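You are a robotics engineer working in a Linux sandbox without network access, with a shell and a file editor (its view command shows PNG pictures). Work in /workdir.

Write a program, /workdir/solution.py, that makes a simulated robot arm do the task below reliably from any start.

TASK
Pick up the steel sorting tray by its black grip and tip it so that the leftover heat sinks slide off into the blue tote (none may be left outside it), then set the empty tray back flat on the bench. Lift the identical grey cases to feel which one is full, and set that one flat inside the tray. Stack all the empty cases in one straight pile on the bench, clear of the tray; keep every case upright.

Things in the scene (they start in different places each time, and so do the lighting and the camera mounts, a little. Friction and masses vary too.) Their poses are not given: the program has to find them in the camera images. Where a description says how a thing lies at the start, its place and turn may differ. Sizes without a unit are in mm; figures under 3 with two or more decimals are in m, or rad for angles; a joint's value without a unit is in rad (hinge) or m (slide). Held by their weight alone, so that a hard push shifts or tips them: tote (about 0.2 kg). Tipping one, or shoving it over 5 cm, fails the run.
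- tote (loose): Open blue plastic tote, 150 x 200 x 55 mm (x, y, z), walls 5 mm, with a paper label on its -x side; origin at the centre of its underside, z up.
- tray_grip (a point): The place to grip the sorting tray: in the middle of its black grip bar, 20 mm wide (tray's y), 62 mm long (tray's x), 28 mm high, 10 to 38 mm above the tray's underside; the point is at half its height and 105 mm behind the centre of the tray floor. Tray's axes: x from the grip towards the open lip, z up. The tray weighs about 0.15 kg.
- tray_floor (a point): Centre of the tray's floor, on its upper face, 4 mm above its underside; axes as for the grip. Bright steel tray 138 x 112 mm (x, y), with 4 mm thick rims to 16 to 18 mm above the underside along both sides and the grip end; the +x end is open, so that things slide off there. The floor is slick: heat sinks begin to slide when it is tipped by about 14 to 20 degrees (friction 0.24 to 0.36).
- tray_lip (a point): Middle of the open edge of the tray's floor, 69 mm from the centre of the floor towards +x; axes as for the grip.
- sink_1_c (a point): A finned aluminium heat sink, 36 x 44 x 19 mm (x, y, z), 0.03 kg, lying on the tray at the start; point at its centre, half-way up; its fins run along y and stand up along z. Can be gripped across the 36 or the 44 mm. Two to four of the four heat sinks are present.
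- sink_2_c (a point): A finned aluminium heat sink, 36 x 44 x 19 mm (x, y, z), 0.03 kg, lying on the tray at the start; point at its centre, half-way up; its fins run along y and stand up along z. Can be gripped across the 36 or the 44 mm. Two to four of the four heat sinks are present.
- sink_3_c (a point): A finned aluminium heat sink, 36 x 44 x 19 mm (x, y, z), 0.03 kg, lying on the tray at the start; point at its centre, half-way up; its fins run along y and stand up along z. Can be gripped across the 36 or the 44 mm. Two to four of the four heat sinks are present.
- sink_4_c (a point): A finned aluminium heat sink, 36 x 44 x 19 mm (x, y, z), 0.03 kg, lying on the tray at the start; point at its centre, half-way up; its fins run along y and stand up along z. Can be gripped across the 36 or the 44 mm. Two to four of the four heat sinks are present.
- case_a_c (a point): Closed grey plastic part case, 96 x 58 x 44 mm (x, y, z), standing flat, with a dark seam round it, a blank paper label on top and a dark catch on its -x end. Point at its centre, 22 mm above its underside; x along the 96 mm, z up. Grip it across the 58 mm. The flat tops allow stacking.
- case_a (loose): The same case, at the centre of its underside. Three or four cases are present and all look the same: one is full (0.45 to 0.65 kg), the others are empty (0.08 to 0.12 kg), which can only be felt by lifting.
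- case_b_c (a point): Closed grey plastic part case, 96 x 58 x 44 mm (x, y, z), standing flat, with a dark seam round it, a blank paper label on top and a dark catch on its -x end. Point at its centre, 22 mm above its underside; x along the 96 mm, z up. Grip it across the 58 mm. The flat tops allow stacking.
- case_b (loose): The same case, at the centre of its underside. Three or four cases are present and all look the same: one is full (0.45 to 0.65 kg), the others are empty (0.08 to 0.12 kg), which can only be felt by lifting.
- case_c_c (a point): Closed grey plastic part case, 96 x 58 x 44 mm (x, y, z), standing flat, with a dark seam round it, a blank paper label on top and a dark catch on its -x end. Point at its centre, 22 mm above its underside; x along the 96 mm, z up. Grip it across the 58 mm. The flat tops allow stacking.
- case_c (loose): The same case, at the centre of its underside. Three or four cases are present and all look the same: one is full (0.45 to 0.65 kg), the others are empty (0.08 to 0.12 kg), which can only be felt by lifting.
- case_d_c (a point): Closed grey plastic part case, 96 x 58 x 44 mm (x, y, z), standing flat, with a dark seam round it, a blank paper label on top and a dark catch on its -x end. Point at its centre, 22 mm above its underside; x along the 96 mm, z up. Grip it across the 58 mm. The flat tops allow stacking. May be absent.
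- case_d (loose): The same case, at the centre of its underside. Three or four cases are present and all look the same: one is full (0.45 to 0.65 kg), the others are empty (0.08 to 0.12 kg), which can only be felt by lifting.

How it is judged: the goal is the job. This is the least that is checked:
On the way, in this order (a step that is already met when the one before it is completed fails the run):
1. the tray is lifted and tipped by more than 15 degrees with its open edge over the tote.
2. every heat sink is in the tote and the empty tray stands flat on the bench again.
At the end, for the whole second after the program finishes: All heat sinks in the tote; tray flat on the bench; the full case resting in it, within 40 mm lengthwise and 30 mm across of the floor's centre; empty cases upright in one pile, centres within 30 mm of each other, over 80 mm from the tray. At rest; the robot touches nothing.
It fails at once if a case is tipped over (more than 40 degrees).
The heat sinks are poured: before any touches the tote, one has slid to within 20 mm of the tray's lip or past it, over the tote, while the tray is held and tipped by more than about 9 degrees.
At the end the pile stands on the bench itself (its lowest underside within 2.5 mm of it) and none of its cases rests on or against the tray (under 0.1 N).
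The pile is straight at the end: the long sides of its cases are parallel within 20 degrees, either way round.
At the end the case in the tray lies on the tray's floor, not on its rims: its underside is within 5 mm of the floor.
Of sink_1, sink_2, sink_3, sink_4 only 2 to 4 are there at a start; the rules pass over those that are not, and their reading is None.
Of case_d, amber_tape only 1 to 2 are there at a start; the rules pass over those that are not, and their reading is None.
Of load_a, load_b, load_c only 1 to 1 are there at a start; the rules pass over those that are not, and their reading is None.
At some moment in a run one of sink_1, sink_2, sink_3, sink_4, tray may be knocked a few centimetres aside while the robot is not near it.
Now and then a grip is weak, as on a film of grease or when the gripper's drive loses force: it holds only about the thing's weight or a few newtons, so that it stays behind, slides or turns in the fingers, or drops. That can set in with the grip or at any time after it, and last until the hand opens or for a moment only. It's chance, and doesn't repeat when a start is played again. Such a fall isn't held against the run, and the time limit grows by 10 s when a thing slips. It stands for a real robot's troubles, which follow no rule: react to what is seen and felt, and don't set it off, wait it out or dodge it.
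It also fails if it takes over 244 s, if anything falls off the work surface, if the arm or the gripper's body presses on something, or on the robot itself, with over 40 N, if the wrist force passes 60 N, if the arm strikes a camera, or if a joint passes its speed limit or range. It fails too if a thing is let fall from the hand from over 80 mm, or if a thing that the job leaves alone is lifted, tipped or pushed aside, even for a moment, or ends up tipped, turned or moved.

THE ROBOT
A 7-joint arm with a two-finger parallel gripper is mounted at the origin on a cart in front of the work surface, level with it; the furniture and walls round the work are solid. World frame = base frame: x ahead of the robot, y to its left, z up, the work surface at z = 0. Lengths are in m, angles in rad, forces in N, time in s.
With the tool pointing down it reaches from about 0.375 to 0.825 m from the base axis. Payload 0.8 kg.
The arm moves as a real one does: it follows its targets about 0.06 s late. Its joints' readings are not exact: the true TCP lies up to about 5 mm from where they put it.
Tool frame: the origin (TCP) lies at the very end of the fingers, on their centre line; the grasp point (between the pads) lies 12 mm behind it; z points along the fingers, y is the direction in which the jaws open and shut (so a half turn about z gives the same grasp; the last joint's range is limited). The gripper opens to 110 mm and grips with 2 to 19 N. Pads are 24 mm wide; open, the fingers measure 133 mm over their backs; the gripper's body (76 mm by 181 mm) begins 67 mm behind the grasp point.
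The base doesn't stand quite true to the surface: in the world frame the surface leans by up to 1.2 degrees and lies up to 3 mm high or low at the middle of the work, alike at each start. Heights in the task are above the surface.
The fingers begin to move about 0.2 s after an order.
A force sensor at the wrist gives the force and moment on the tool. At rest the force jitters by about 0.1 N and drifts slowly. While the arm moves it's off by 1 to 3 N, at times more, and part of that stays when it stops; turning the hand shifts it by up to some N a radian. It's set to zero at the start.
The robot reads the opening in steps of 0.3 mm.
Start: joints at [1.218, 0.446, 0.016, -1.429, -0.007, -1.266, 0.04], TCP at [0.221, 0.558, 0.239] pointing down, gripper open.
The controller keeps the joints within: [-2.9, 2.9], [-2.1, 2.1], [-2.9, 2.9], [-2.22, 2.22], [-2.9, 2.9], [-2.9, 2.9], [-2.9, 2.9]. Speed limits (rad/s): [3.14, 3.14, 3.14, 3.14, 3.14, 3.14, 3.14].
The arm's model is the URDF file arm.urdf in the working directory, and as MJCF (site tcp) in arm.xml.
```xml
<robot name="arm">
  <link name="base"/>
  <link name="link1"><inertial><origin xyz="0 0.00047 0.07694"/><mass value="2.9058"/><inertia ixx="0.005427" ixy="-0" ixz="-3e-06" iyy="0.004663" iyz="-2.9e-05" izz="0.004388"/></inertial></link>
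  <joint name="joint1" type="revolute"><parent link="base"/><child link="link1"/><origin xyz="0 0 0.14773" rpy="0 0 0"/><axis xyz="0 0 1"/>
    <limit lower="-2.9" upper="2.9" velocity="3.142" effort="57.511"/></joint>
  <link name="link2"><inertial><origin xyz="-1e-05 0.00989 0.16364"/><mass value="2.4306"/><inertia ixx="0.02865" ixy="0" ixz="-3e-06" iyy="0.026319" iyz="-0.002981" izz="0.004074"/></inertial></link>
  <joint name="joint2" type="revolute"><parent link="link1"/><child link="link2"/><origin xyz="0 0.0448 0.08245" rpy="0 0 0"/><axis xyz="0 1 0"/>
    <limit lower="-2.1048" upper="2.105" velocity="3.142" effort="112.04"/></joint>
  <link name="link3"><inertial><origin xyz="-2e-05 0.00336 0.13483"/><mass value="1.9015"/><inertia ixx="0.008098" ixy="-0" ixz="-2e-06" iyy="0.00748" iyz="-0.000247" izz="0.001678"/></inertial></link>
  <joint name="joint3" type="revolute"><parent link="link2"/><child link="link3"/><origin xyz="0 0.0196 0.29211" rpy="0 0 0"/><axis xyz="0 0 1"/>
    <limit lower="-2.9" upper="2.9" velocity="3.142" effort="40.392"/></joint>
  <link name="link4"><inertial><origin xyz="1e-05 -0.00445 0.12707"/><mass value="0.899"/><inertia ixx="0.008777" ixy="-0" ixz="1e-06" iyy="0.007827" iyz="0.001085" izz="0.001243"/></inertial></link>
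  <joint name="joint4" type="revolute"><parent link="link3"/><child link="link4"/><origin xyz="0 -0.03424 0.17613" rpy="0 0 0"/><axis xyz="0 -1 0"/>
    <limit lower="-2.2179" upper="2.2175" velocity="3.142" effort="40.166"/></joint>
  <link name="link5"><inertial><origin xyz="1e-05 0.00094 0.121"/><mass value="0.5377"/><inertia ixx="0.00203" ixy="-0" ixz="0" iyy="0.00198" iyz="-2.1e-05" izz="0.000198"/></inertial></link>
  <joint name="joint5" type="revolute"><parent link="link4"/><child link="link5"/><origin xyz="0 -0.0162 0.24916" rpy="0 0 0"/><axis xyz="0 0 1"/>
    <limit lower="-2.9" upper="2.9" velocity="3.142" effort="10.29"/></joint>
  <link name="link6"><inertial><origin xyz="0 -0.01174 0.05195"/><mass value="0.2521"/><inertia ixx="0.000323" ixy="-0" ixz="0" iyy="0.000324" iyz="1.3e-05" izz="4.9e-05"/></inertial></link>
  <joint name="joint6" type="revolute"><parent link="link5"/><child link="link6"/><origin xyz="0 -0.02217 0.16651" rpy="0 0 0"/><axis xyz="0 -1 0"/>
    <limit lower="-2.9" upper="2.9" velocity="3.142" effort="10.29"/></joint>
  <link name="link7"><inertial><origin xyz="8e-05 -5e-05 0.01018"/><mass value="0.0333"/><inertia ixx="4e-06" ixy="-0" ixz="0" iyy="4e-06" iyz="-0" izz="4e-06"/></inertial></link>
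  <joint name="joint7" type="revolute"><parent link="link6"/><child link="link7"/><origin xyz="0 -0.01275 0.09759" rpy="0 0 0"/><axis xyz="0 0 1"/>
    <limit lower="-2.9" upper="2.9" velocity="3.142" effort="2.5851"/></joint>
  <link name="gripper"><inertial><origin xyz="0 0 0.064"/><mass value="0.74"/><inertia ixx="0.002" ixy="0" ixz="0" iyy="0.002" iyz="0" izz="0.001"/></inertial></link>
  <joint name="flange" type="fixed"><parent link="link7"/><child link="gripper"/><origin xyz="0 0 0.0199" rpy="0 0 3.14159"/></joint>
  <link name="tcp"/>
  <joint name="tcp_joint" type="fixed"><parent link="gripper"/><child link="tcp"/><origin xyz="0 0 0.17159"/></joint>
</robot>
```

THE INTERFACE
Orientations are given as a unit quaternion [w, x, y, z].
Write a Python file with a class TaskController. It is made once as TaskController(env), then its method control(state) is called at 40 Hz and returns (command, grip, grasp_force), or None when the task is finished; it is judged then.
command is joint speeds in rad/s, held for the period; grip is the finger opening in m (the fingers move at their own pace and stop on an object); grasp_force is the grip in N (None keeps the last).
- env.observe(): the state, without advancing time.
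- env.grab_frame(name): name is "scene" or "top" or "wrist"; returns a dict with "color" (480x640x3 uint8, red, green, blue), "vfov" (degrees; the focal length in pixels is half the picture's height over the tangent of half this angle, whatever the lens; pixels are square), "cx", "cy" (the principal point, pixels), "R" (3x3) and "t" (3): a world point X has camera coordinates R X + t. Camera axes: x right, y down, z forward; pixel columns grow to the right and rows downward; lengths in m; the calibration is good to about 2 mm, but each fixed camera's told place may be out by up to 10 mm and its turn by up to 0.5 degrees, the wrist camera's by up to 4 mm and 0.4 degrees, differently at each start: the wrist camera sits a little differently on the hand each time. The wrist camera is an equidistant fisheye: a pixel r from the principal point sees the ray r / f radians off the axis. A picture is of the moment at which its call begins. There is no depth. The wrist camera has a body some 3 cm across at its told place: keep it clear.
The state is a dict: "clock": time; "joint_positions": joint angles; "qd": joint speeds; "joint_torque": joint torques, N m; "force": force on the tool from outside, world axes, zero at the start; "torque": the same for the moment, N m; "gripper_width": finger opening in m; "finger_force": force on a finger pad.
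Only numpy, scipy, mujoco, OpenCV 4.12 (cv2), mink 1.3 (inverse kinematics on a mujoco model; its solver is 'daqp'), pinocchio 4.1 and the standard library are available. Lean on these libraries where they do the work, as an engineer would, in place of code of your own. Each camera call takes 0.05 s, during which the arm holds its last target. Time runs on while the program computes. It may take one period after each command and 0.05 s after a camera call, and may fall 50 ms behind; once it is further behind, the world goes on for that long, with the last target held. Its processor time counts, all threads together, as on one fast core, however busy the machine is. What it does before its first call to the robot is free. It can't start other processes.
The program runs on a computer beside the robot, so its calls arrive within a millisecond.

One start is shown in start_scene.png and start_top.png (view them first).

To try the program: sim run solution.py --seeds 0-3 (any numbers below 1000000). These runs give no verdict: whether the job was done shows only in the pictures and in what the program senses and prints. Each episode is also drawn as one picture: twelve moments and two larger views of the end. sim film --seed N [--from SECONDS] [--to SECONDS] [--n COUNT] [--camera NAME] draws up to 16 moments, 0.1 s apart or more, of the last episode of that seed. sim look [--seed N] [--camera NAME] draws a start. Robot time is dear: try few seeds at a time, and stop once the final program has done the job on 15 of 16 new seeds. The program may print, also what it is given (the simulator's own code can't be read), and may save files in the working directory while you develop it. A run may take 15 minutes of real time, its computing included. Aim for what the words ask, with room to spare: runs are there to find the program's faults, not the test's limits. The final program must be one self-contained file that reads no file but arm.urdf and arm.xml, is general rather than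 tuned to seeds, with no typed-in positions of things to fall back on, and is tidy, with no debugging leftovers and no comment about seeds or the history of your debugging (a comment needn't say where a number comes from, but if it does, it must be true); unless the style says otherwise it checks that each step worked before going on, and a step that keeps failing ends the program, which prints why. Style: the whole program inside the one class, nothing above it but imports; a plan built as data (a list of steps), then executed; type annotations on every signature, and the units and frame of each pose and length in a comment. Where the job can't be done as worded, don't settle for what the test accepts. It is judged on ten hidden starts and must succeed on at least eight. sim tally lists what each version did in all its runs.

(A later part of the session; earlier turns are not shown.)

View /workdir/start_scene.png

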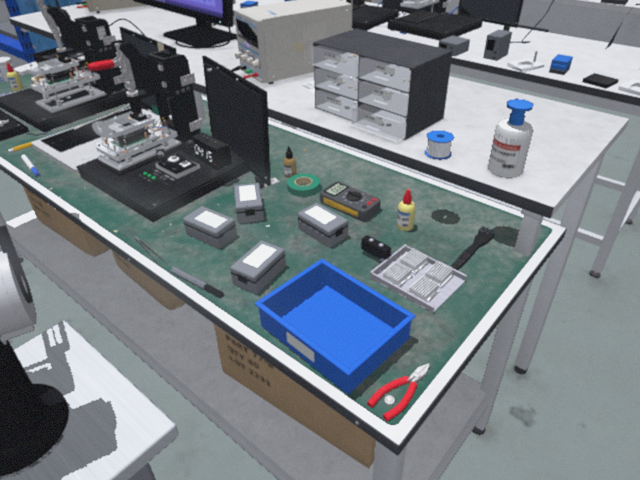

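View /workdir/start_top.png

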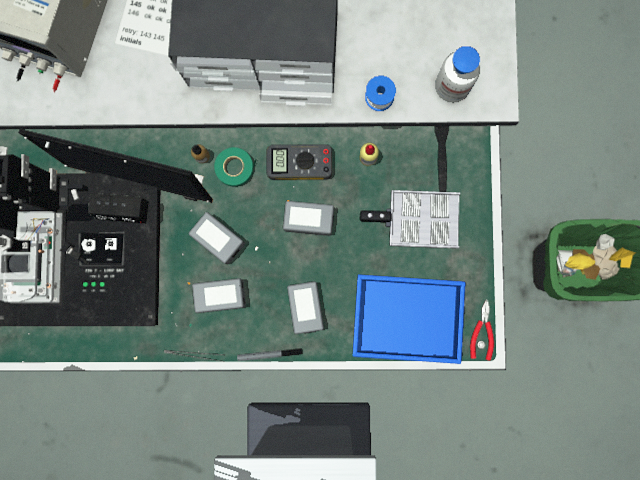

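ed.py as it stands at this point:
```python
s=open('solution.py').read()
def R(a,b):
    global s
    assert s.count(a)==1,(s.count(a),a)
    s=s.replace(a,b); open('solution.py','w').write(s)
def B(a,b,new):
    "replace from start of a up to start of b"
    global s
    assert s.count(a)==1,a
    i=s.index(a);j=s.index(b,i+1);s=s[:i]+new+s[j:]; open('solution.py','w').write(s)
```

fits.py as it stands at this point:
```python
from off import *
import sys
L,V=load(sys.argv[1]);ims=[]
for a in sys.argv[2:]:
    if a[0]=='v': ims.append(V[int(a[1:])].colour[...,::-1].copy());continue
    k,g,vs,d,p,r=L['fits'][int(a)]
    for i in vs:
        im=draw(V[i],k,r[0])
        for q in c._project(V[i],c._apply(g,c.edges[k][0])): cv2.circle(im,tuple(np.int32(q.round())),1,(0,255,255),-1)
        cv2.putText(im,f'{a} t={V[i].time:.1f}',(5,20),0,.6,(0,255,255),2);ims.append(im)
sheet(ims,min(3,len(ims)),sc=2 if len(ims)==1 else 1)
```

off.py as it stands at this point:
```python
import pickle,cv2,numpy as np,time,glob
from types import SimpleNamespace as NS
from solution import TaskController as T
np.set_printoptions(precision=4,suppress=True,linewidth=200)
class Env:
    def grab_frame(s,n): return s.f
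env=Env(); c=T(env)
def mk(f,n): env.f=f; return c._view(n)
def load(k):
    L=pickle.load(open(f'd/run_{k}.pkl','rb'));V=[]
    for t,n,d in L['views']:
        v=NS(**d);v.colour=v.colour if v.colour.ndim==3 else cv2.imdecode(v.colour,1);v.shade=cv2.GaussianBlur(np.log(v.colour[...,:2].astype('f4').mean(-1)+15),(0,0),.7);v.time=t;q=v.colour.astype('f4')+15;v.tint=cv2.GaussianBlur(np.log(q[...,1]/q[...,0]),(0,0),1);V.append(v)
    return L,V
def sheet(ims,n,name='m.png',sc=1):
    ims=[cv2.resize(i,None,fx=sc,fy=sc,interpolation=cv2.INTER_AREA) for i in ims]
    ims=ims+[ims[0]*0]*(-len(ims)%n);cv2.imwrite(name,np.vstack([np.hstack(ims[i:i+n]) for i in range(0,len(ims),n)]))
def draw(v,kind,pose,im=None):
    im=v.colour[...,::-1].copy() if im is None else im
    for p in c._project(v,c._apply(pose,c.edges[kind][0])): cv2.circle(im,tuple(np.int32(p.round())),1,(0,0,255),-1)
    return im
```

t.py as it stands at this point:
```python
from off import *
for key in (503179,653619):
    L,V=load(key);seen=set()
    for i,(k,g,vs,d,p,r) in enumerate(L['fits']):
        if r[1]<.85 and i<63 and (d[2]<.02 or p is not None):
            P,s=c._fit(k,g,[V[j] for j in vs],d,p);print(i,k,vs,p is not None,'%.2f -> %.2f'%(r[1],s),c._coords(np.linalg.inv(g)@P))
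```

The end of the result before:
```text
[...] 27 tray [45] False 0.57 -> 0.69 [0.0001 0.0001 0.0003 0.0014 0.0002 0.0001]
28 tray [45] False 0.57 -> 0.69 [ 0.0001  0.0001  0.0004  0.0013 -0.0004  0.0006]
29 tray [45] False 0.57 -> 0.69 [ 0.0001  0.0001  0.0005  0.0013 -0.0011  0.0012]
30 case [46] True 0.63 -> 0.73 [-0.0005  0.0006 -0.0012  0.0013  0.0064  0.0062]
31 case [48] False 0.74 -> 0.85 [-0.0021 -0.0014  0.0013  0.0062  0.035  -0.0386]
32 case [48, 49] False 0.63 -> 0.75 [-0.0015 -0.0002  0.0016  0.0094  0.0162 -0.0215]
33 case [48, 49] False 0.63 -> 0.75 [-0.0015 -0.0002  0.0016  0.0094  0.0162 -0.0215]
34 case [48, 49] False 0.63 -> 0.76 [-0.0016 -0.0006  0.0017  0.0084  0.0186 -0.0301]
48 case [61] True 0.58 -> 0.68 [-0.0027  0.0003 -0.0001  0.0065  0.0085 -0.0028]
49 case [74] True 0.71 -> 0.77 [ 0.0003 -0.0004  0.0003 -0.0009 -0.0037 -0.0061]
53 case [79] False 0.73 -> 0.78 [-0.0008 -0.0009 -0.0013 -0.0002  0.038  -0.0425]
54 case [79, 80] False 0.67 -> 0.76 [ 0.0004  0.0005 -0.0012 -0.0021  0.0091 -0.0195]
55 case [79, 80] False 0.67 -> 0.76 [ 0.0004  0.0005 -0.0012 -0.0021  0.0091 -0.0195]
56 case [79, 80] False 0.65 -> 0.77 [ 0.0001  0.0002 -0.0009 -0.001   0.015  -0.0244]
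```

```bash
cd /workdir; python - <<'E'
from ed import *
B('''        doubts = (self.DOUBT_HELD''','''        corners = self._surface(self.BOXES[kind], 1.0)''','''        # The crosswise edges of the label or of the rivets shift with any slide or swing.
        points, normals, _ = self.edges[kind]
        chosen = (points[:, 2] == points[:, 2].max()) & (np.abs(normals[:, 0]) > 0.6)
        sides = points[chosen] + np.array([-0.002, 0.002])[:, None, None] * normals[chosen]
        fits = []
        for doubt in (self.DOUBT_HELD, *np.outer((0.4, 0.7, 1.0), self.DOUBT_SLIPPED)):
            pose, support = self._fit(kind, expected, [view], doubt, pivot)
            marks = self._project(view, self._apply(pose, sides))
            seen = self._marks_seen(view, marks)
            fits.append(((support + seen.mean()) / 2, pose, marks[:, seen]))
            if fits[-1][0] > 0.7:
                break
        quality, pose, self.marks = max(fits, key=lambda fit: fit[0])
        self._require(quality > 0.45, f"the {kind} is not seen in the hand")
        self.in_hand = np.linalg.inv(hand) @ pose
''')
B('''    def _marks_seen''','''        return bright - dark > 0.15''','''    @staticmethod
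    def _marks_seen(view: SimpleNamespace, marks: np.ndarray) -> np.ndarray:
        """Which (bright, dark) pairs of pixels have an edge between them in a view."""
        bright, dark = ndimage.map_coordinates(view.shade.T, np.moveaxis(marks, -1, 0), order=1)
''')
R('self._marks_seen(self._view("wrist"))','self._marks_seen(self._view("wrist"), self.marks)')
B('''            guess, heel = self._on_surface(guess)''','''        self.opening = self.MAX_OPENING
        views''','''            heel = self._pose(x=-self.TRAY_LIP)
            guess = (self._on_surface(guess) @ heel @ self._pose(pitch=-self.TRAY_ROCK / 2)
                     @ np.linalg.inv(heel))
            searches = [(guess, self.DOUBT_ROCKED)]
''')
R('''        searches += [(start, self.DOUBT_KNOCKED + self.DOUBT_FLAT / 2) for start, _ in searches]''','''        searches.append((guess, np.maximum(searches[0][1], self.DOUBT_KNOCKED)))''')
R('''    DOUBT_SHIFTED =''','''    DOUBT_ROCKED = np.array([0.022, 0.022, 0.010, 0.12, 0.09, 0.02])
    DOUBT_SHIFTED =''')
R("self._best_fit(thing.kind, searches, views, 0.96)","self._best_fit(thing.kind, searches, views, enough)")
R("if support > 0.82 and thing","if support > enough and thing")
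R('''        if support < 0.78:
            pose, support = self._best_fit(thing.kind, searches, views, 0.78)''','''        if support < enough - 0.05 or thing is self.mislaid:
            pose, support = self._best_fit(thing.kind, searches, views, 0.85)''')
R('''        self.opening = self.MAX_OPENING
        views = []''','''        enough = 0.85 if thing is self.tray else 0.78  # share of the edges
        self.opening = self.MAX_OPENING
        views = []''')
R('''        self._track_tray()
        relative''','''        self._track_tray()
        self.tray.pose, _ = self._refine("tray", self.tray.pose, [self._view("wrist")], self.DOUBT_ROCKED)
        relative''')
E
cat > mk.sh <<'E'
#!/bin/bash
# usage: mk.sh seeds [weak-dict]
f=dev_${1//[-,]/_}.py
(cat solution.py; echo "WEAK=${2:-dict()}; VERB=1"; cat devtail.py) > $f
sim run $f --seeds $1; rm $f
E
./mk.sh 4 '{1:(2.3,99,2,0)}' > o4 2>&1 & sleep 2; ./mk.sh 5 '{1:(5.5,99,2,0)}' > o5 2>&1; wait; cat o4 o5;  for f in $(ls -t d/log_*|head -2); do echo $f; cut -c1-140 $f | head -70; done
```

```text
seed 4: ran (170.31 s, 8.78 s of it while the program computed)
  peaks (forces smoothed over 0.04 s; joint_speed as a share of its limit): {'wrist_N': 11.0, 'joint_speed': 0.7}
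  printed:
    key 562527
    [ 10.4 s] found the tray, the tote and 4 cases
    [ 19.5 s] 'pour the heat sinks into the tote' failed: the tray slipped in the fingers
    [ 52.9 s] 'pour the heat sinks into the tote' failed: the tray slipped in the fingers
    [ 83.4 s] the empty tray was set down flat, but has rocked back on to its grip
    [113.6 s] the case weighs 1.0 N: empty
    [122.8 s] the case weighs 5.8 N: full
    [167.9 s] job done
seed 4 drawn, picture: /workdir/pics/film_10_4.png
1 run
seed 5: ran (128.47 s, 7.79 s of it while the program computed)
  peaks (forces smoothed over 0.04 s; joint_speed as a share of its limit): {'wrist_N': 8.9, 'joint_speed': 0.7}
  printed:
    key 590641
    [ 10.3 s] found the tray, the tote and 4 cases
    [ 22.8 s] 'pour the heat sinks into the tote' failed: the tray slipped in the fingers
    [ 57.7 s] the empty tray was set down flat, but has rocked back on to its grip
    [ 69.0 s] the case weighs 0.8 N: empty
    [ 78.4 s] the case weighs 5.0 N: full
    [126.2 s] job done
seed 5 drawn, picture: /workdir/pics/film_11_5.png
1 run
d/log_562527.txt
  10.4 fit 0 case [5] [ 0.5989  0.0477 -0.0093 -1.7719 -0.0109 -0.0145] sup 1.00 d [ 0.0012  0.0043 -0.0093  0.0607 -0.0109 -0.0145] 0.10s
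  10.4 fit 1 case [6] [ 0.5995  0.0501 -0.0109 -1.7822  0.0199 -0.012 ] sup 1.00 d [-0.0013  0.0043 -0.0109  0.0504  0.0199 -0.012 ] 0.09s
  10.4 fit 2 case [7] [ 0.6011  0.048  -0.0095 -1.7828 -0.021   0.0025] sup 0.99 d [ 0.0004  0.0065 -0.0095  0.0498 -0.021   0.0025] 0.10s
  10.4 fit 3 case [5, 6, 7] [ 0.5998  0.0482 -0.0098 -1.7768 -0.0043 -0.0154] sup 1.00 d [ 0.0018  0.0007  0.0011  0.0052 -0.0242 -0.0035] 0
  10.4 fit 4 case [1] [ 0.6019  0.0579 -0.0087 -1.7792  0.0075 -0.0031] sup 0.90 d [-0.0099  0.      0.0012 -0.0022  0.0118  0.0123] 0.08s
  10.4 shift {'top': array([-0.0015,  0.0043, -0.0101]), 'scene': array([-0.0059, -0.0059,  0.0054]), 'wrist': array([-0.0009,  0.0004,  0.0
  10.4 ## found the tray, the tote and 4 cases
  13.0 fit 5 tray [8] [ 0.6303 -0.1859 -0.0098 -1.4157  0.0022 -0.0192] sup 1.00 d [-0.0002  0.0056 -0.0055 -0.0195  0.0812 -0.0208] 0.13s
  13.0 fins 1.0
  13.0 pick tray [-0.1045  0.      0.0115  0.      0.3    -0.    ] 0.048 cost -0.1
  16.8 INJECT (19.075, 115.775, 2, 0)
  17.7 fit 6 tray [9] [ 0.6308 -0.185   0.0086 -1.4114  0.0105 -0.0147] sup 0.72 d [-0.0008 -0.0001 -0.0004  0.0044  0.0077  0.0025] 0.13s
  17.7 hold 0.0010566085480078202 [ 0.1027 -0.0001  0.0193  0.0046 -0.2923  0.0011] load 2.34 w 0.019856 18.979151844978333
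  19.5 fit 7 tray [13] [ 0.5537 -0.166   0.0663 -1.5213 -0.0476  0.0294] sup 0.29 d [ 0.0042 -0.0014  0.0012 -0.0201 -0.0312  0.0331] 0.20s
  19.5 fit 8 tray [13] [ 0.5561 -0.1536  0.032  -1.4657  0.2998 -0.0406] sup 0.41 d [-0.0086  0.002  -0.0328  0.0372  0.316  -0.0357] 0.15s
  19.5 hold 0.057198597637720325 [ 0.1039  0.002  -0.0146  0.0402  0.0238 -0.0453] load 2.34 w 0.022848 1.8363292436765732
  19.5 ## 'pour the heat sinks into the tote' failed: the tray slipped in the fingers
  20.4 strays 14 []
  23.7 release tray [ 0.6259 -0.1866 -0.0082 -1.3959  0.0018 -0.0165] [0.1976 1.2884 1.5117]
  27.3 fit 9 tray [15] [ 0.6211 -0.1851 -0.0079 -1.3977  0.0012 -0.0174] sup 0.97 d [-0.0024 -0.0045  0.0002 -0.0018 -0.0005 -0.0009] 0.09s
  27.3 strays 15 [array([ 0.55  , -0.265 , -0.0098,  3.0543]), array([ 0.6075, -0.28  , -0.0098,  0.0873])]
  29.9 fit 10 tray [16] [ 0.6258 -0.1872  0.001  -1.3927 -0.1482 -0.028 ] sup 0.95 d [ 0.0012 -0.0004  0.0053  0.0003 -0.0718 -0.0086] 0.15s
  29.9 fins 0.02
  31.2 strays 17 [array([ 0.555 , -0.265 , -0.0098,  3.0543]), array([ 0.6125, -0.28  , -0.0098,  0.1745])]
  31.2 pick sink [ 0.0079 -0.      0.0062  3.1415  0.0192 -0.0024] 0.064 cost -0.6
  43.3 release sink [ 0.6272 -0.1897 -0.0072  1.7458 -0.0007  0.0165] [-1.3154  2.3951 10.2276]
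  46.1 fit 11 tray [18] [ 0.6192 -0.1894 -0.0094 -1.4348  0.0027 -0.0304] sup 1.00 d [ 0.0008 -0.0067 -0.0053 -0.0394  0.0798 -0.0142] 0.13s
  46.1 fins 0.83
  46.1 pick tray [-0.101  -0.0001  0.0109 -0.     -0.0008  0.0111] 0.048 cost -0.9
  50.7 fit 12 tray [19] [ 0.6197 -0.1896  0.0091 -1.4328  0.0026 -0.0172] sup 0.67 d [ 0.0001 -0.0001 -0.0005  0.0023  0.0004  0.0114] 0.12s
  50.7 hold 0.0011923302575867125 [ 0.1011 -0.0001 -0.0115  0.0023  0.0013  0.0003] load 2.30 w 0.019856 18.978500068187714
  52.9 fit 13 tray [22] [ 0.5835 -0.175   0.0557 -1.4473  0.0984 -0.01  ] sup 0.73 d [-0.0028  0.0003 -0.0124  0.0037  0.1056 -0.    ] 0.14s
  52.9 hold 0.019783462113936126 [ 0.0983  0.0002 -0.0239  0.006   0.1069  0.0003] load 2.30 w 0.019856 19.000060558319092
  52.9 ## 'pour the heat sinks into the tote' failed: the tray slipped in the fingers
  53.6 strays 23 [array([ 0.6075, -0.285 , -0.0098,  0.0873])]
  56.5 release tray [ 0.6105 -0.172  -0.0074 -1.3968  0.0022 -0.0171] [0.4719 2.2894 7.1579]
  60.1 fit 14 tray [24] [ 0.6058 -0.172  -0.0073 -1.4105  0.0022 -0.0172] sup 1.00 d [-0.0008 -0.0047 -0.     -0.0136  0.0002 -0.    ] 0.08s
  60.1 strays 24 [array([ 0.6075, -0.2775, -0.0098,  0.1745])]
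  62.7 fit 15 tray [25] [ 0.6103 -0.1721 -0.0094 -1.394  -0.0009 -0.0291] sup 1.00 d [-0.0001 -0.0002 -0.0054  0.0028  0.0754 -0.0097] 0.13s
  62.7 fins 0.82
  62.7 pick tray [-0.101  0.     0.011 -0.     0.    -0.   ] 0.048 cost -0.9
  67.3 fit 16 tray [26] [ 0.6111 -0.1726  0.0072 -1.3886  0.0023 -0.0214] sup 0.69 d [ 0.0004  0.0003 -0.0024  0.0057  0.0038  0.006 ] 0.12s
  67.3 hold 0.003002142617119336 [ 0.1014  0.0003 -0.0134  0.0057  0.0038  0.006 ] load 1.94 w 0.019856 18.999052941799164
  70.3 fit 17 tray [33] [ 0.4169 -0.1243  0.071  -1.5326 -0.0597  0.0057] sup 0.66 d [ 0.     -0.      0.0005 -0.0024 -0.0091  0.0033] 0.11s
  70.3 hold 0.0007725537816167666 [ 0.1014  0.0003 -0.0129  0.0033 -0.0053  0.0093] load 1.94 w 0.019856 18.999054729938507
  71.0 fit 18 tray [35] [ 0.4138 -0.1247  0.0616 -1.5224  0.2063 -0.0098] sup 0.62 d [ 0.0003 -0.      0.0003  0.0043  0.0032 -0.0099] 0.13s
  71.0 hold 0.000485026688657228 [ 0.1017  0.0003 -0.0126  0.0076 -0.0022 -0.0006] load 1.94 w 0.019856 18.99938464164734
  73.1 fit 19 tray [37] [ 0.4164 -0.1147  0.079  -1.5317  0.5668  0.0008] sup 0.59 d [-0.0002 -0.0001 -0.0006 -0.0018  0.0076  0.0003] 0.13s
  73.1 hold 0.0009836062692721997 [ 0.1014  0.0001 -0.0133  0.0058  0.0055 -0.0003] load 1.94 w 0.019856 18.999974727630615
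  74.2 fit 20 tray [38] [ 0.4163 -0.1011  0.105  -1.5313  0.6206  0.0093] sup 0.62 d [-0.0002  0.     -0.0004 -0.0042  0.0016  0.0094] 0.11s
  74.2 hold 0.0006599578917864252 [ 0.1013  0.0002 -0.0137  0.0016  0.0071  0.0091] load 1.94 w 0.019856 18.999974727630615
  75.6 strays 41 [array([ 0.6075, -0.275 , -0.0094,  0.1745])]
  78.6 fit 21 tray [48] [ 0.6099 -0.157   0.0103 -1.3918 -0.0016 -0.034 ] sup 0.71 d [ 0.0001  0.0001  0.0001  0.0043 -0.0006 -0.0047] 0.13s
  78.6 hold 0.00022128420297978096 [ 0.1014  0.0003 -0.0136  0.0059  0.0065  0.0045] load 1.94 w 0.019856 19.000162482261658
  80.6 release tray [ 0.6106 -0.1571 -0.0092 -1.3966 -0.0021 -0.0267] [-0.3422  1.1479  3.042 ]
  83.4 fit 22 tray [49] [ 0.6107 -0.1557  0.0017 -1.3932 -0.1565 -0.0327] sup 1.00 d [-0.0007  0.      0.0058 -0.0012 -0.0765 -0.0033] 0.12s
  83.4 fins 0.02
  83.4 ## the empty tray was set down flat, but has rocked back on to its grip
  85.8 fit 23 tray [50] [ 0.606  -0.1559  0.0017 -1.4102 -0.1569 -0.0301] sup 1.00 d [-0.0006 -0.0046 -0.     -0.0168  0.0001 -0.    ] 0.07s
  85.8 strays 50 [array([ 0.6075, -0.275 , -0.0094,  0.1745])]
  88.2 strays 52 [array([ 0.6125, -0.2775, -0.0094,  0.1745])]
  88.2 pick sink [ 0.0002  0.      0.006  -1.5708 -0.001  -0.0291] 0.072 cost -0.8
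  99.9 release sink [ 0.4257 -0.1584  0.0002  1.6132  0.0007 -0.0012] [-0.4296  1.3235  7.6179]
 106.1 fit 24 tray [53] [ 0.6061 -0.1559  0.0017 -1.4099 -0.1569 -0.0301] sup 1.00 d [-0.0006 -0.0046 -0.     -0.0165  0.0001 -0.    ] 0.06s
 106.1 strays 53 []
 109.0 fit 25 case [54] [ 0.6     0.0491 -0.0113 -1.7777  0.0062 -0.0147] sup 0.96 d [-0.0009  0.     -0.0014 -0.0006  0.0179  0.0119] 0.09s
 109.0 pick case [-0.0003  0.0002  0.014  -3.1414  0.0179  0.0119] 0.08600000000000001 cost -0.9
 113.6 fit 26 case [55] [ 0.6017  0.0481  0.0094 -1.7756 -0.0047 -0.0001] sup 0.74 d [ 0.0007  0.0012  0.0017  0.0019 -0.0113  0.0127] 0.06s
 113.6 hold -0.00074459834837152 [-0.0007 -0.0012 -0.0123 -3.1399  0.0066  0.0246] load 0.99 w 0.057936 18.984315097332
 113.6 ## the case weighs 1.0 N: empty
d/log_590641.txt
  10.3 fit 0 case [5] [ 0.5859  0.0651 -0.0084 -2.0403 -0.0055 -0.0254] sup 0.96 d [-0.0039 -0.0036 -0.0084 -0.0331 -0.0055 -0.0254] 0.12s
  10.3 fit 1 case [6] [ 0.5888  0.0624 -0.0073 -2.0453  0.0037  0.0065] sup 0.95 d [-0.0027  0.0002 -0.0073 -0.0381  0.0037  0.0065] 0.11s
  10.3 fit 2 case [7] [ 0.5867  0.0603 -0.0087 -2.0402 -0.0087  0.0059] sup 1.00 d [ 0.0001 -0.0008 -0.0087 -0.0331 -0.0087  0.0059] 0.10s
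  10.3 fit 3 case [5, 6, 7] [ 0.5863  0.0624 -0.0086 -2.0415 -0.0056  0.0054] sup 0.97 d [ 0.0011 -0.0022 -0.0013  0.0038 -0.0093 -0.0011] 0
  10.3 fit 4 case [1] [ 0.5915  0.0676 -0.008  -2.0295  0.0033  0.0042] sup 0.98 d [-0.007   0.0023  0.0007  0.0119  0.009  -0.0012] 0.08s
  10.3 shift {'top': array([ 0.0025, -0.0018, -0.0085]), 'scene': array([-0.0006, -0.0048,  0.0055]), 'wrist': array([ 0.0004, -0.002 , -0.0
  10.3 ## found the tray, the tote and 4 cases
  13.0 fit 5 tray [8] [ 0.65   -0.1874 -0.0088 -1.4096 -0.0095 -0.0186] sup 1.00 d [ 0.0003  0.0036 -0.0057 -0.0134  0.0695 -0.0197] 0.16s
  13.0 fins 1.0
  13.0 pick tray [-0.101 -0.     0.011  0.     0.    -0.   ] 0.048 cost 2.1
  16.8 INJECT (22.2833, 115.7833, 2, 0)
  17.7 fit 6 tray [9] [ 0.6504 -0.1875  0.01   -1.4107 -0.0008 -0.0224] sup 0.70 d [-0.0002 -0.0001 -0.0002 -0.0003  0.0095 -0.0055] 0.12s
  17.7 hold 0.0011576068703474038 [ 0.1008 -0.0001 -0.0112 -0.0003  0.0095 -0.0055] load 2.39 w 0.019856 18.987396955490112
  20.8 fit 7 tray [16] [ 0.4398 -0.136   0.0682 -1.5249 -0.0525  0.0043] sup 0.69 d [ 0.0001 -0.0001  0.0004 -0.0008 -0.0016  0.002 ] 0.13s
  20.8 hold -0.0001496786584137405 [ 0.1009 -0.0001 -0.0108 -0.0011  0.0079 -0.0035] load 2.39 w 0.019856 18.987136781215668
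  21.5 fit 8 tray [18] [ 0.4378 -0.1357  0.0586 -1.5198  0.1992 -0.0017] sup 0.72 d [ 0.      0.      0.0001  0.0006 -0.0026 -0.0012] 0.11s
  21.5 hold 0.000228745486784393 [ 0.1009 -0.0001 -0.0107 -0.0004  0.0053 -0.0048] load 2.39 w 0.019856 18.986806869506836
  22.8 fit 9 tray [20] [ 0.4428 -0.1232  0.0572 -1.4936  0.5716  0.016 ] sup 0.43 d [-0.0018  0.0028 -0.015   0.0241  0.1313  0.0017] 0.14s
  22.8 hold 0.022445152015095032 [ 0.099   0.0027 -0.0257  0.0231  0.1367 -0.003 ] load 2.39 w 0.020128 1.9986872747540474
  22.8 ## 'pour the heat sinks into the tote' failed: the tray slipped in the fingers
  25.4 strays 21 []
  30.2 release tray [ 0.6479 -0.2024 -0.0071 -1.3956 -0.0095 -0.0155] [ 0.4771 -0.1172  1.0871]
  33.8 fit 10 tray [22] [ 0.6448 -0.2029 -0.0071 -1.3888 -0.0107 -0.0153] sup 0.96 d [-0.     -0.0031 -0.      0.0067 -0.0013  0.0003] 0.08s
  33.8 strays 22 []
  36.4 fit 11 tray [23] [ 0.6479 -0.2056  0.0022 -1.3994 -0.1571 -0.0249] sup 1.00 d [ 0.0039 -0.0008  0.005  -0.0065 -0.0688 -0.0065] 0.15s
  36.4 fins 0.02
  36.4 pick tray [-0.101  0.     0.011 -0.     0.     0.   ] 0.048 cost 18.2
  41.2 fit 12 tray [24] [ 0.6483 -0.2065  0.0216 -1.4009 -0.1605 -0.0243] sup 0.69 d [ 0.0004 -0.0001  0.0001 -0.0011 -0.0018 -0.0012] 0.12s
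  41.2 hold 0.00014513321571918425 [ 0.1014 -0.0001 -0.0109 -0.0011 -0.0018 -0.0012] load 1.24 w 0.019856 19.000056982040405
  44.3 fit 13 tray [31] [ 0.4402 -0.1338  0.0719 -1.5242 -0.0585  0.0009] sup 0.67 d [ 0.0002 -0.      0.0007  0.0001 -0.0082 -0.0012] 0.13s
  44.3 hold 0.0004115625539388851 [ 0.1016 -0.0001 -0.0103 -0.0011 -0.01   -0.0024] load 1.24 w 0.019856 18.999923765659332
  45.1 fit 14 tray [33] [ 0.4381 -0.1333  0.0617 -1.5236  0.2062  0.0016] sup 0.69 d [-0.0001  0.     -0.0002 -0.001   0.001   0.002 ] 0.13s
  45.1 hold 0.0003236685467636613 [ 0.1015 -0.0001 -0.0104 -0.002  -0.0091 -0.0004] load 1.24 w 0.019856 18.99956077337265
  47.1 fit 15 tray [35] [ 0.4399 -0.1253  0.0798 -1.5243  0.5632 -0.0007] sup 0.60 d [ 0.     -0.     -0.0002  0.0009  0.0042 -0.003 ] 0.13s
  47.1 hold 0.0005847453970044755 [ 0.1015 -0.0002 -0.0106 -0.0011 -0.0048 -0.0034] load 1.24 w 0.019856 18.999984562397003
  48.3 fit 16 tray [36] [ 0.4395 -0.1114  0.1056 -1.5265  0.6215  0.0077] sup 0.60 d [-0.0001 -0.     -0.0003 -0.0035  0.0027  0.0075] 0.17s
  48.3 hold 0.0005891078420816181 [ 0.1014 -0.0002 -0.0109 -0.0046 -0.0021  0.0041] load 1.24 w 0.019856 18.99992287158966
  49.7 strays 39 []
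  53.0 fit 17 tray [47] [ 0.6465 -0.2028  0.0112 -1.3943 -0.0111 -0.0211] sup 0.69 d [-0.      0.      0.      0.0015 -0.0017 -0.0022] 0.12s
  53.0 hold 0.00019487222315974634 [ 0.1014 -0.0002 -0.0109 -0.0031 -0.0038  0.0019] load 1.24 w 0.019856 19.000084698200226
  55.0 release tray [ 0.6469 -0.203  -0.0081 -1.3962 -0.0102 -0.0174] [-0.1838  0.2243  3.5757]
  57.7 fit 18 tray [48] [ 0.647  -0.202   0.0025 -1.3929 -0.1598 -0.0245] sup 1.00 d [-0.0001  0.      0.0057  0.0004 -0.0716 -0.0055] 0.14s
  57.7 fins 0.02
  57.7 ## the empty tray was set down flat, but has rocked back on to its grip
  60.1 fit 19 tray [49] [ 0.6526 -0.2036  0.003  -1.3949 -0.1597 -0.0238] sup 0.43 d [ 0.0026  0.0053  0.0001 -0.0019  0.0001  0.0004] 0.08s
  60.1 fit 20 tray [49] [ 0.6588 -0.238   0.0051 -1.4034 -0.1462 -0.0256] sup 1.00 d [ 0.0374  0.0054 -0.0033 -0.01    0.0138 -0.0027] 0.13s
  62.7 fit 21 tray [50] [ 0.6635 -0.2392  0.0023 -1.3979 -0.1613 -0.0253] sup 1.00 d [ 0.0026  0.0045  0.0051  0.0052 -0.073  -0.006 ] 0.16s
  62.7 strays 49 []
  64.5 fit 22 case [51] [ 0.5853  0.063  -0.009  -2.0388 -0.0085 -0.0153] sup 0.98 d [-0.0001 -0.0012 -0.0003  0.0027  0.0101 -0.0059] 0.11s
  64.5 pick case [-0.0001 -0.0001  0.014   3.1415  0.0101 -0.0059] 0.08600000000000001 cost -0.9
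  69.0 fit 23 case [52] [ 0.5857  0.0626  0.0108 -2.0413 -0.0074 -0.0111] sup 0.82 d [ 0.0005 -0.0002  0.0007 -0.0025  0.0002  0.0023] 0.08s
  69.0 hold -0.0006678161212723289 [-0.0005  0.0002 -0.0133  3.1391  0.0103 -0.0036] load 0.76 w 0.057936 18.965502083301544
  69.0 ## the case weighs 0.8 N: empty
  69.0 fit 24 case [53] [ 0.5856  0.0626  0.0108 -2.0414 -0.007  -0.0127] sup 0.83 d [-0.     -0.     -0.     -0.0001  0.0004 -0.0015] 0.08s
  69.0 hold 7.945972261357015e-05 [-0.0005  0.0002 -0.0133  3.139   0.0107 -0.0051] load 0.76 w 0.057936 18.965502083301544
  71.0 release case [ 0.5864  0.0628 -0.0079 -2.0384 -0.0186 -0.0069] [-0.67   -0.2379  3.7779]
  73.7 fit 25 case [54] [ 0.4698  0.0199 -0.0056 -1.3927 -0.0026 -0.0216] sup 1.00 d [ 0.0027  0.0004  0.003   0.0035  0.0066 -0.0028] 0.10s
  73.7 pick case [-0.0001 -0.      0.014  -0.     -0.0066  0.0028] 0.08600000000000001 cost -0.8
  78.4 fit 26 case [55] [ 0.4697  0.0207  0.0088 -1.3938 -0.0081 -0.034 ] sup 0.79 d [-0.001  -0.0005 -0.0045 -0.0014 -0.0049 -0.0141] 0.09s
  78.4 hold 0.005158136125434275 [-0.001  -0.0005 -0.0185 -0.0014  0.0017 -0.017 ] load 5.04 w 0.057936 18.999690413475037
  78.4 ## the case weighs 5.0 N: full
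  82.9 fit 27 tray [66, 67] [ 0.6635 -0.2397  0.0021 -1.3987 -0.1613 -0.0251] sup 0.45 d [ 0.0005 -0.0001 -0.0003 -0.0008  0.0001  0.0001] 0
  82.9 fit 28 tray [66, 67] [ 0.6635 -0.2397  0.0018 -1.3992 -0.161  -0.0244] sup 0.45 d [ 0.0004 -0.0001 -0.0005 -0.0012  0.0004  0.0007] 0
  82.9 fit 29 tray [66, 67] [ 0.6635 -0.2397  0.0018 -1.3996 -0.1611 -0.0237] sup 0.45 d [ 0.0004 -0.0001 -0.0005 -0.0016  0.0002  0.0013] 0
  82.9 fit 30 case [68] [ 0.6642 -0.2411  0.0452 -1.4004 -0.0041 -0.0145] sup 0.73 d [-0.0009 -0.0005 -0.0008  0.0007  0.0062  0.0026] 0.06s
  82.9 hold 0.0012077664201504273 [-0.0019 -0.001  -0.0193 -0.0008  0.0079 -0.0144] load 5.04 w 0.057936 18.999694883823395
  86.2 release case [ 0.666  -0.2426 -0.0004 -1.4013 -0.0131 -0.014 ] [-1.2224  2.1042  8.7424]
  88.8 fit 31 case [70] [ 0.6674 -0.2436 -0.0005 -1.4066 -0.0406 -0.0143] sup 0.74 d [ 0.0013  0.0011 -0.0001 -0.0059 -0.0312  0.0043] 0.11s
  89.8 fit 32 case [70, 71] [ 0.6676 -0.2445  0.001  -1.4027 -0.06   -0.0153] sup 0.85 d [ 0.0021  0.0012  0.0014 -0.0023 -0.0506  0.0034] 0
  89.8 fit 33 tray [72, 73] [ 0.6627 -0.2395 -0.0079 -1.4036 -0.0093 -0.0185] sup 0.75 d [-0.0004 -0.0005  0.0005 -0.002   0.0001  0.0002] 0
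```

View /workdir/pics/film_10_4.png

```bash
cd /workdir; python fits.py 562527 8 v14 v15 v17 13 v53; cat > t.py <<'E'
from off import *
L,V=load(562527)
for s,q in L['st']:
    t=s['clock']
    if (49.5<t<53.2 and round(t*40)%4==0) or (31<t<43.5 and round(t*40)%20==0):
        c.state=s;H=c._hand();print(round(t,2),c._coords(H),(H[:3,:3].T@s['force']).round(2),(H[:3,:3].T@s['torque']).round(3),round(s['gripper_width'],4),round(s['finger_force'],1))
E
python t.py
```

View /workdir/m.png

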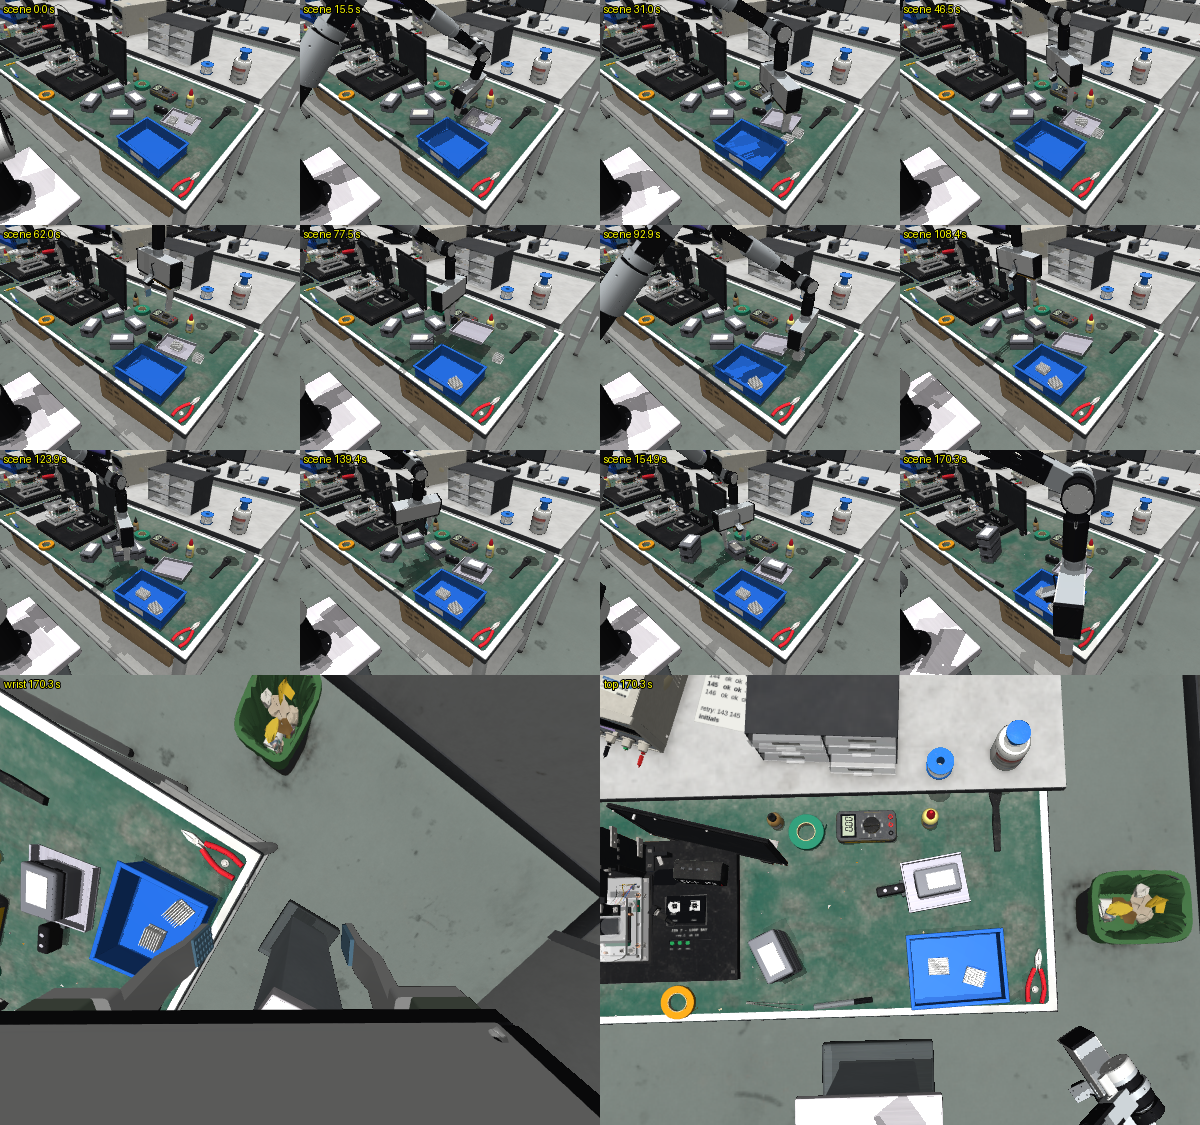

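```text
31.01 [ 0.4985 -0.2444  0.1305 -0.4555 -0.0006 -0.0019] [-0.3  -0.09 -0.3 ] [-0.034 -0.005 -0.001] 0.1099 0.0
31.51 [ 0.5004 -0.2417  0.1303 -0.4485 -0.0006 -0.0006] [-0.34  0.07  0.22] [-0.016  0.001 -0.003] 0.1099 0.0
32.01 [ 0.5472 -0.2622  0.1306 -0.0846  0.0169 -0.002 ] [0.35 0.53 0.64] [ 0.021 -0.028 -0.008] 0.0661 0.0
32.51 [ 0.549  -0.2648  0.0455 -0.0868  0.0156 -0.003 ] [-0.43  0.34 -1.11] [ 0.006 -0.026 -0.006] 0.0639 0.0
33.01 [ 0.5479 -0.2647  0.0236 -0.0872  0.0172 -0.0034] [ 0.06  0.21 -0.15] [ 0.011 -0.013 -0.007] 0.0639 0.0
33.51 [ 0.5477 -0.2647  0.0008 -0.0873  0.0178 -0.0031] [-0.07  0.79  0.12] [ 0.003 -0.014 -0.001] 0.0639 0.0
34.01 [ 0.5475 -0.2646 -0.003  -0.0871  0.0187 -0.0032] [-0.69  1.29  6.96] [-0.057  0.195 -0.04 ] 0.0639 3.5
34.51 [ 0.5473 -0.2657 -0.0031 -0.0883  0.0179 -0.0047] [-0.08 -0.28  3.07] [-0.192  0.024 -0.007] 0.0359 19.1
35.01 [ 0.5444 -0.2642  0.0076 -0.0884  0.0248 -0.0019] [ 0.31  0.41 -0.23] [ 0.015 -0.03   0.003] 0.0359 19.0
35.51 [ 0.5473 -0.2645  0.0148 -0.0875  0.0184 -0.0029] [-0.15  0.39 -0.33] [ 0.006 -0.009 -0.002] 0.0359 19.0
36.01 [ 0.5477 -0.2647  0.032  -0.0872  0.0177 -0.0032] [ 0.46  0.05 -0.29] [ 0.013 -0.024 -0.006] 0.0359 19.0
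36.51 [ 0.5476 -0.2646  0.0544 -0.0875  0.0178 -0.0032] [ 0.22  0.51 -0.73] [ 0.011 -0.023 -0.005] 0.0359 19.0
37.01 [ 0.5523 -0.2593  0.0703 -0.1372  0.0134 -0.0009] [ 0.3   0.24 -0.72] [ 0.    -0.008  0.001] 0.0359 19.0
37.51 [ 0.5801 -0.2296  0.0714 -0.5888  0.0143 -0.0037] [0.31 0.14 0.16] [ 0.008 -0.013 -0.004] 0.0359 19.0
38.01 [ 0.6076 -0.1999  0.0715 -1.0555  0.0194 -0.0083] [-0.32  0.55 -0.68] [ 0.009 -0.016 -0.012] 0.0359 19.0
38.51 [ 0.6271 -0.1794  0.0717 -1.3915  0.021  -0.0138] [-1.13  0.57 -0.29] [ 0.04   0.011 -0.013] 0.0359 19.0
39.01 [ 0.6281 -0.1823  0.0614 -1.3959  0.0188 -0.0154] [-0.58  0.83  0.21] [ 0.022 -0.013 -0.016] 0.0359 19.0
39.51 [ 0.6254 -0.1817  0.0368 -1.3961  0.0211 -0.0205] [-0.36  0.71 -0.73] [ 0.034 -0.011 -0.01 ] 0.0359 19.0
40.01 [ 0.6251 -0.1816  0.0355 -1.396   0.0214 -0.0211] [-0.5   0.62 -0.19] [ 0.013 -0.007 -0.009] 0.0359 19.0
40.51 [ 0.6254 -0.1817  0.0303 -1.396   0.0209 -0.0201] [-0.25  0.44 -0.32] [ 0.026 -0.012 -0.007] 0.0359 19.0
41.01 [ 0.6254 -0.1817  0.0241 -1.396   0.0209 -0.0203] [-0.45  0.72 -0.15] [ 0.03  -0.006 -0.012] 0.0359 19.0
41.51 [ 0.6254 -0.1817  0.0181 -1.3961  0.021  -0.0203] [-0.37  0.94 -0.37] [ 0.029 -0.015 -0.014] 0.0359 19.0
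42.01 [ 0.6254 -0.1817  0.0121 -1.3961  0.021  -0.0203] [-0.58  0.48  0.2 ] [ 0.017 -0.01   0.   ] 0.0359 19.0
42.51 [ 0.6254 -0.1817  0.0061 -1.3962  0.0209 -0.0203] [-0.39  0.81 -0.13] [ 0.029 -0.019 -0.009] 0.0359 19.0
43.01 [ 0.6254 -0.1817  0.0002 -1.3963  0.0209 -0.0203] [-0.17  0.81 -0.44] [ 0.022 -0.018 -0.013] 0.0359 19.0
49.59 [ 0.606  -0.0894  0.0018 -1.4348  0.0016 -0.0189] [-0.47  0.73  0.03] [ 0.026 -0.005 -0.013] 0.0291 0.0
49.69 [ 0.6059 -0.0894  0.0018 -1.4351  0.0016 -0.0191] [-0.74  0.82  0.55] [-0.071  0.033 -0.015] 0.0199 19.0
49.79 [ 0.6059 -0.0894  0.0018 -1.435   0.0016 -0.0191] [-0.57  0.67  0.47] [-0.092  0.002 -0.017] 0.0199 19.0
49.89 [ 0.606  -0.0894  0.0018 -1.435   0.0016 -0.019 ] [-0.71  1.11 -0.06] [-0.012 -0.017 -0.003] 0.0199 19.0
49.99 [ 0.6047 -0.0893  0.0042 -1.4351  0.0024 -0.0222] [-0.25  0.61 -2.12] [ 0.025  0.073 -0.009] 0.0199 19.0
50.09 [ 0.6041 -0.0892  0.0091 -1.4351  0.0026 -0.0226] [-0.12  0.78 -1.76] [ 0.028  0.068 -0.001] 0.0199 19.0
50.19 [ 0.6034 -0.0891  0.0138 -1.4351  0.0027 -0.0233] [-0.28  0.24 -1.98] [ 0.022  0.066 -0.007] 0.0199 19.0
50.29 [ 0.604  -0.0892  0.0185 -1.4351  0.0023 -0.0217] [-0.62  0.44 -1.58] [ 0.011  0.066 -0.006] 0.0199 19.0
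50.39 [ 0.6054 -0.0893  0.0202 -1.4351  0.0016 -0.0189] [-0.46  0.87 -2.21] [ 0.037  0.07  -0.012] 0.0199 19.0
50.49 [ 0.6056 -0.0894  0.0204 -1.4352  0.0015 -0.0186] [-0.49  0.88 -2.09] [ 0.031  0.071 -0.014] 0.0199 19.0
50.59 [ 0.6059 -0.0894  0.0206 -1.4351  0.0014 -0.0181] [-0.51  0.8  -2.14] [ 0.023  0.08  -0.009] 0.0199 19.0
50.69 [ 0.6062 -0.0895  0.0207 -1.4352  0.0013 -0.0176] [-0.36  0.75 -2.15] [ 0.031  0.08  -0.013] 0.0199 19.0
50.91 [ 0.6064 -0.0895  0.0208 -1.4352  0.0012 -0.0173] [-0.41  0.94 -2.35] [ 0.035  0.077 -0.008] 0.0199 19.0
51.01 [ 0.6057 -0.0894  0.0217 -1.4352  0.0019 -0.0199] [-0.32  0.95 -2.54] [ 0.021  0.069 -0.013] 0.0199 19.0
51.11 [ 0.6058 -0.0894  0.026  -1.4352  0.0018 -0.0199] [-0.38  0.96 -2.04] [ 0.032  0.072 -0.012] 0.0199 19.0
51.21 [ 0.6063 -0.0895  0.0313 -1.4352  0.0014 -0.0184] [-0.74  0.93 -2.44] [ 0.033  0.076 -0.013] 0.0199 19.0
51.31 [ 0.6064 -0.0895  0.0361 -1.4352  0.0013 -0.0179] [-0.85  0.74 -2.  ] [ 0.017  0.072 -0.008] 0.0199 19.0
51.41 [ 0.6063 -0.0895  0.0407 -1.4353  0.0013 -0.0179] [-0.5   1.14 -1.93] [ 0.027  0.071 -0.017] 0.0199 19.0
51.51 [ 0.6063 -0.0895  0.0452 -1.4353  0.0013 -0.0179] [-0.78  0.8  -1.73] [ 0.021  0.072 -0.006] 0.0199 19.0
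51.61 [ 0.6063 -0.0895  0.0498 -1.4353  0.0012 -0.0179] [-0.47  0.94 -2.05] [ 0.034  0.069 -0.012] 0.0199 19.0
51.71 [ 0.6063 -0.0895  0.0543 -1.4353  0.0012 -0.0178] [-0.44  0.57 -1.94] [ 0.018  0.064 -0.008] 0.0199 19.0
51.81 [ 0.6066 -0.0895  0.0574 -1.4349  0.001  -0.0168] [-0.12  0.78 -1.64] [ 0.044  0.064 -0.008] 0.0199 19.0
51.91 [ 0.606  -0.0895  0.0607 -1.4345  0.0012 -0.0186] [-0.59  0.54 -1.09] [ 0.019  0.003 -0.   ] 0.0199 13.3
52.01 [ 0.6061 -0.0894  0.0653 -1.4345  0.0014 -0.0183] [-0.4   0.86 -1.98] [ 0.02   0.058 -0.011] 0.0199 19.0
52.11 [ 0.6063 -0.0894  0.07   -1.4345  0.0013 -0.0178] [-0.45  0.76 -1.73] [ 0.028  0.064 -0.012] 0.0199 19.0
52.21 [ 0.6063 -0.0895  0.0746 -1.4346  0.0013 -0.0177] [-0.6   0.96 -2.02] [ 0.016  0.076 -0.01 ] 0.0199 19.0
52.31 [ 0.6067 -0.0895  0.0775 -1.4346  0.0009 -0.016 ] [-0.05  0.97 -1.62] [ 0.044  0.057 -0.004] 0.0199 19.0
52.41 [ 0.6068 -0.0894  0.0791 -1.4361 -0.0007 -0.0103] [ 0.44  1.72 -1.53] [ 0.116 -0.012 -0.   ] 0.0199 19.0
52.51 [ 0.5981 -0.0853  0.0788 -1.4394 -0.0017 -0.0092] [-0.72  1.03 -2.17] [ 0.066  0.056 -0.008] 0.0199 19.0
52.61 [ 0.5843 -0.0802  0.0784 -1.4451 -0.0044 -0.0099] [-0.3   0.6  -1.77] [ 0.007  0.073 -0.01 ] 0.0199 19.0
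52.71 [ 0.5725 -0.076   0.0786 -1.4493 -0.0059 -0.0118] [-1.28 -0.8  -1.83] [-0.16   0.159 -0.024] 0.0199 19.0
52.81 [ 0.5721 -0.0763  0.0786 -1.4506 -0.0073 -0.01  ] [-0.36  0.97 -1.46] [ 0.042  0.08  -0.006] 0.0199 19.0
52.91 [ 0.5719 -0.0771  0.0787 -1.4521 -0.0083 -0.0101] [-0.38  0.77 -1.89] [ 0.019  0.072 -0.014] 0.0199 19.0
53.19 [ 0.5719 -0.0772  0.0788 -1.4523 -0.0093 -0.0102] [-0.39  0.6  -1.67] [ 0.024  0.079 -0.012] 0.0199 19.0
```

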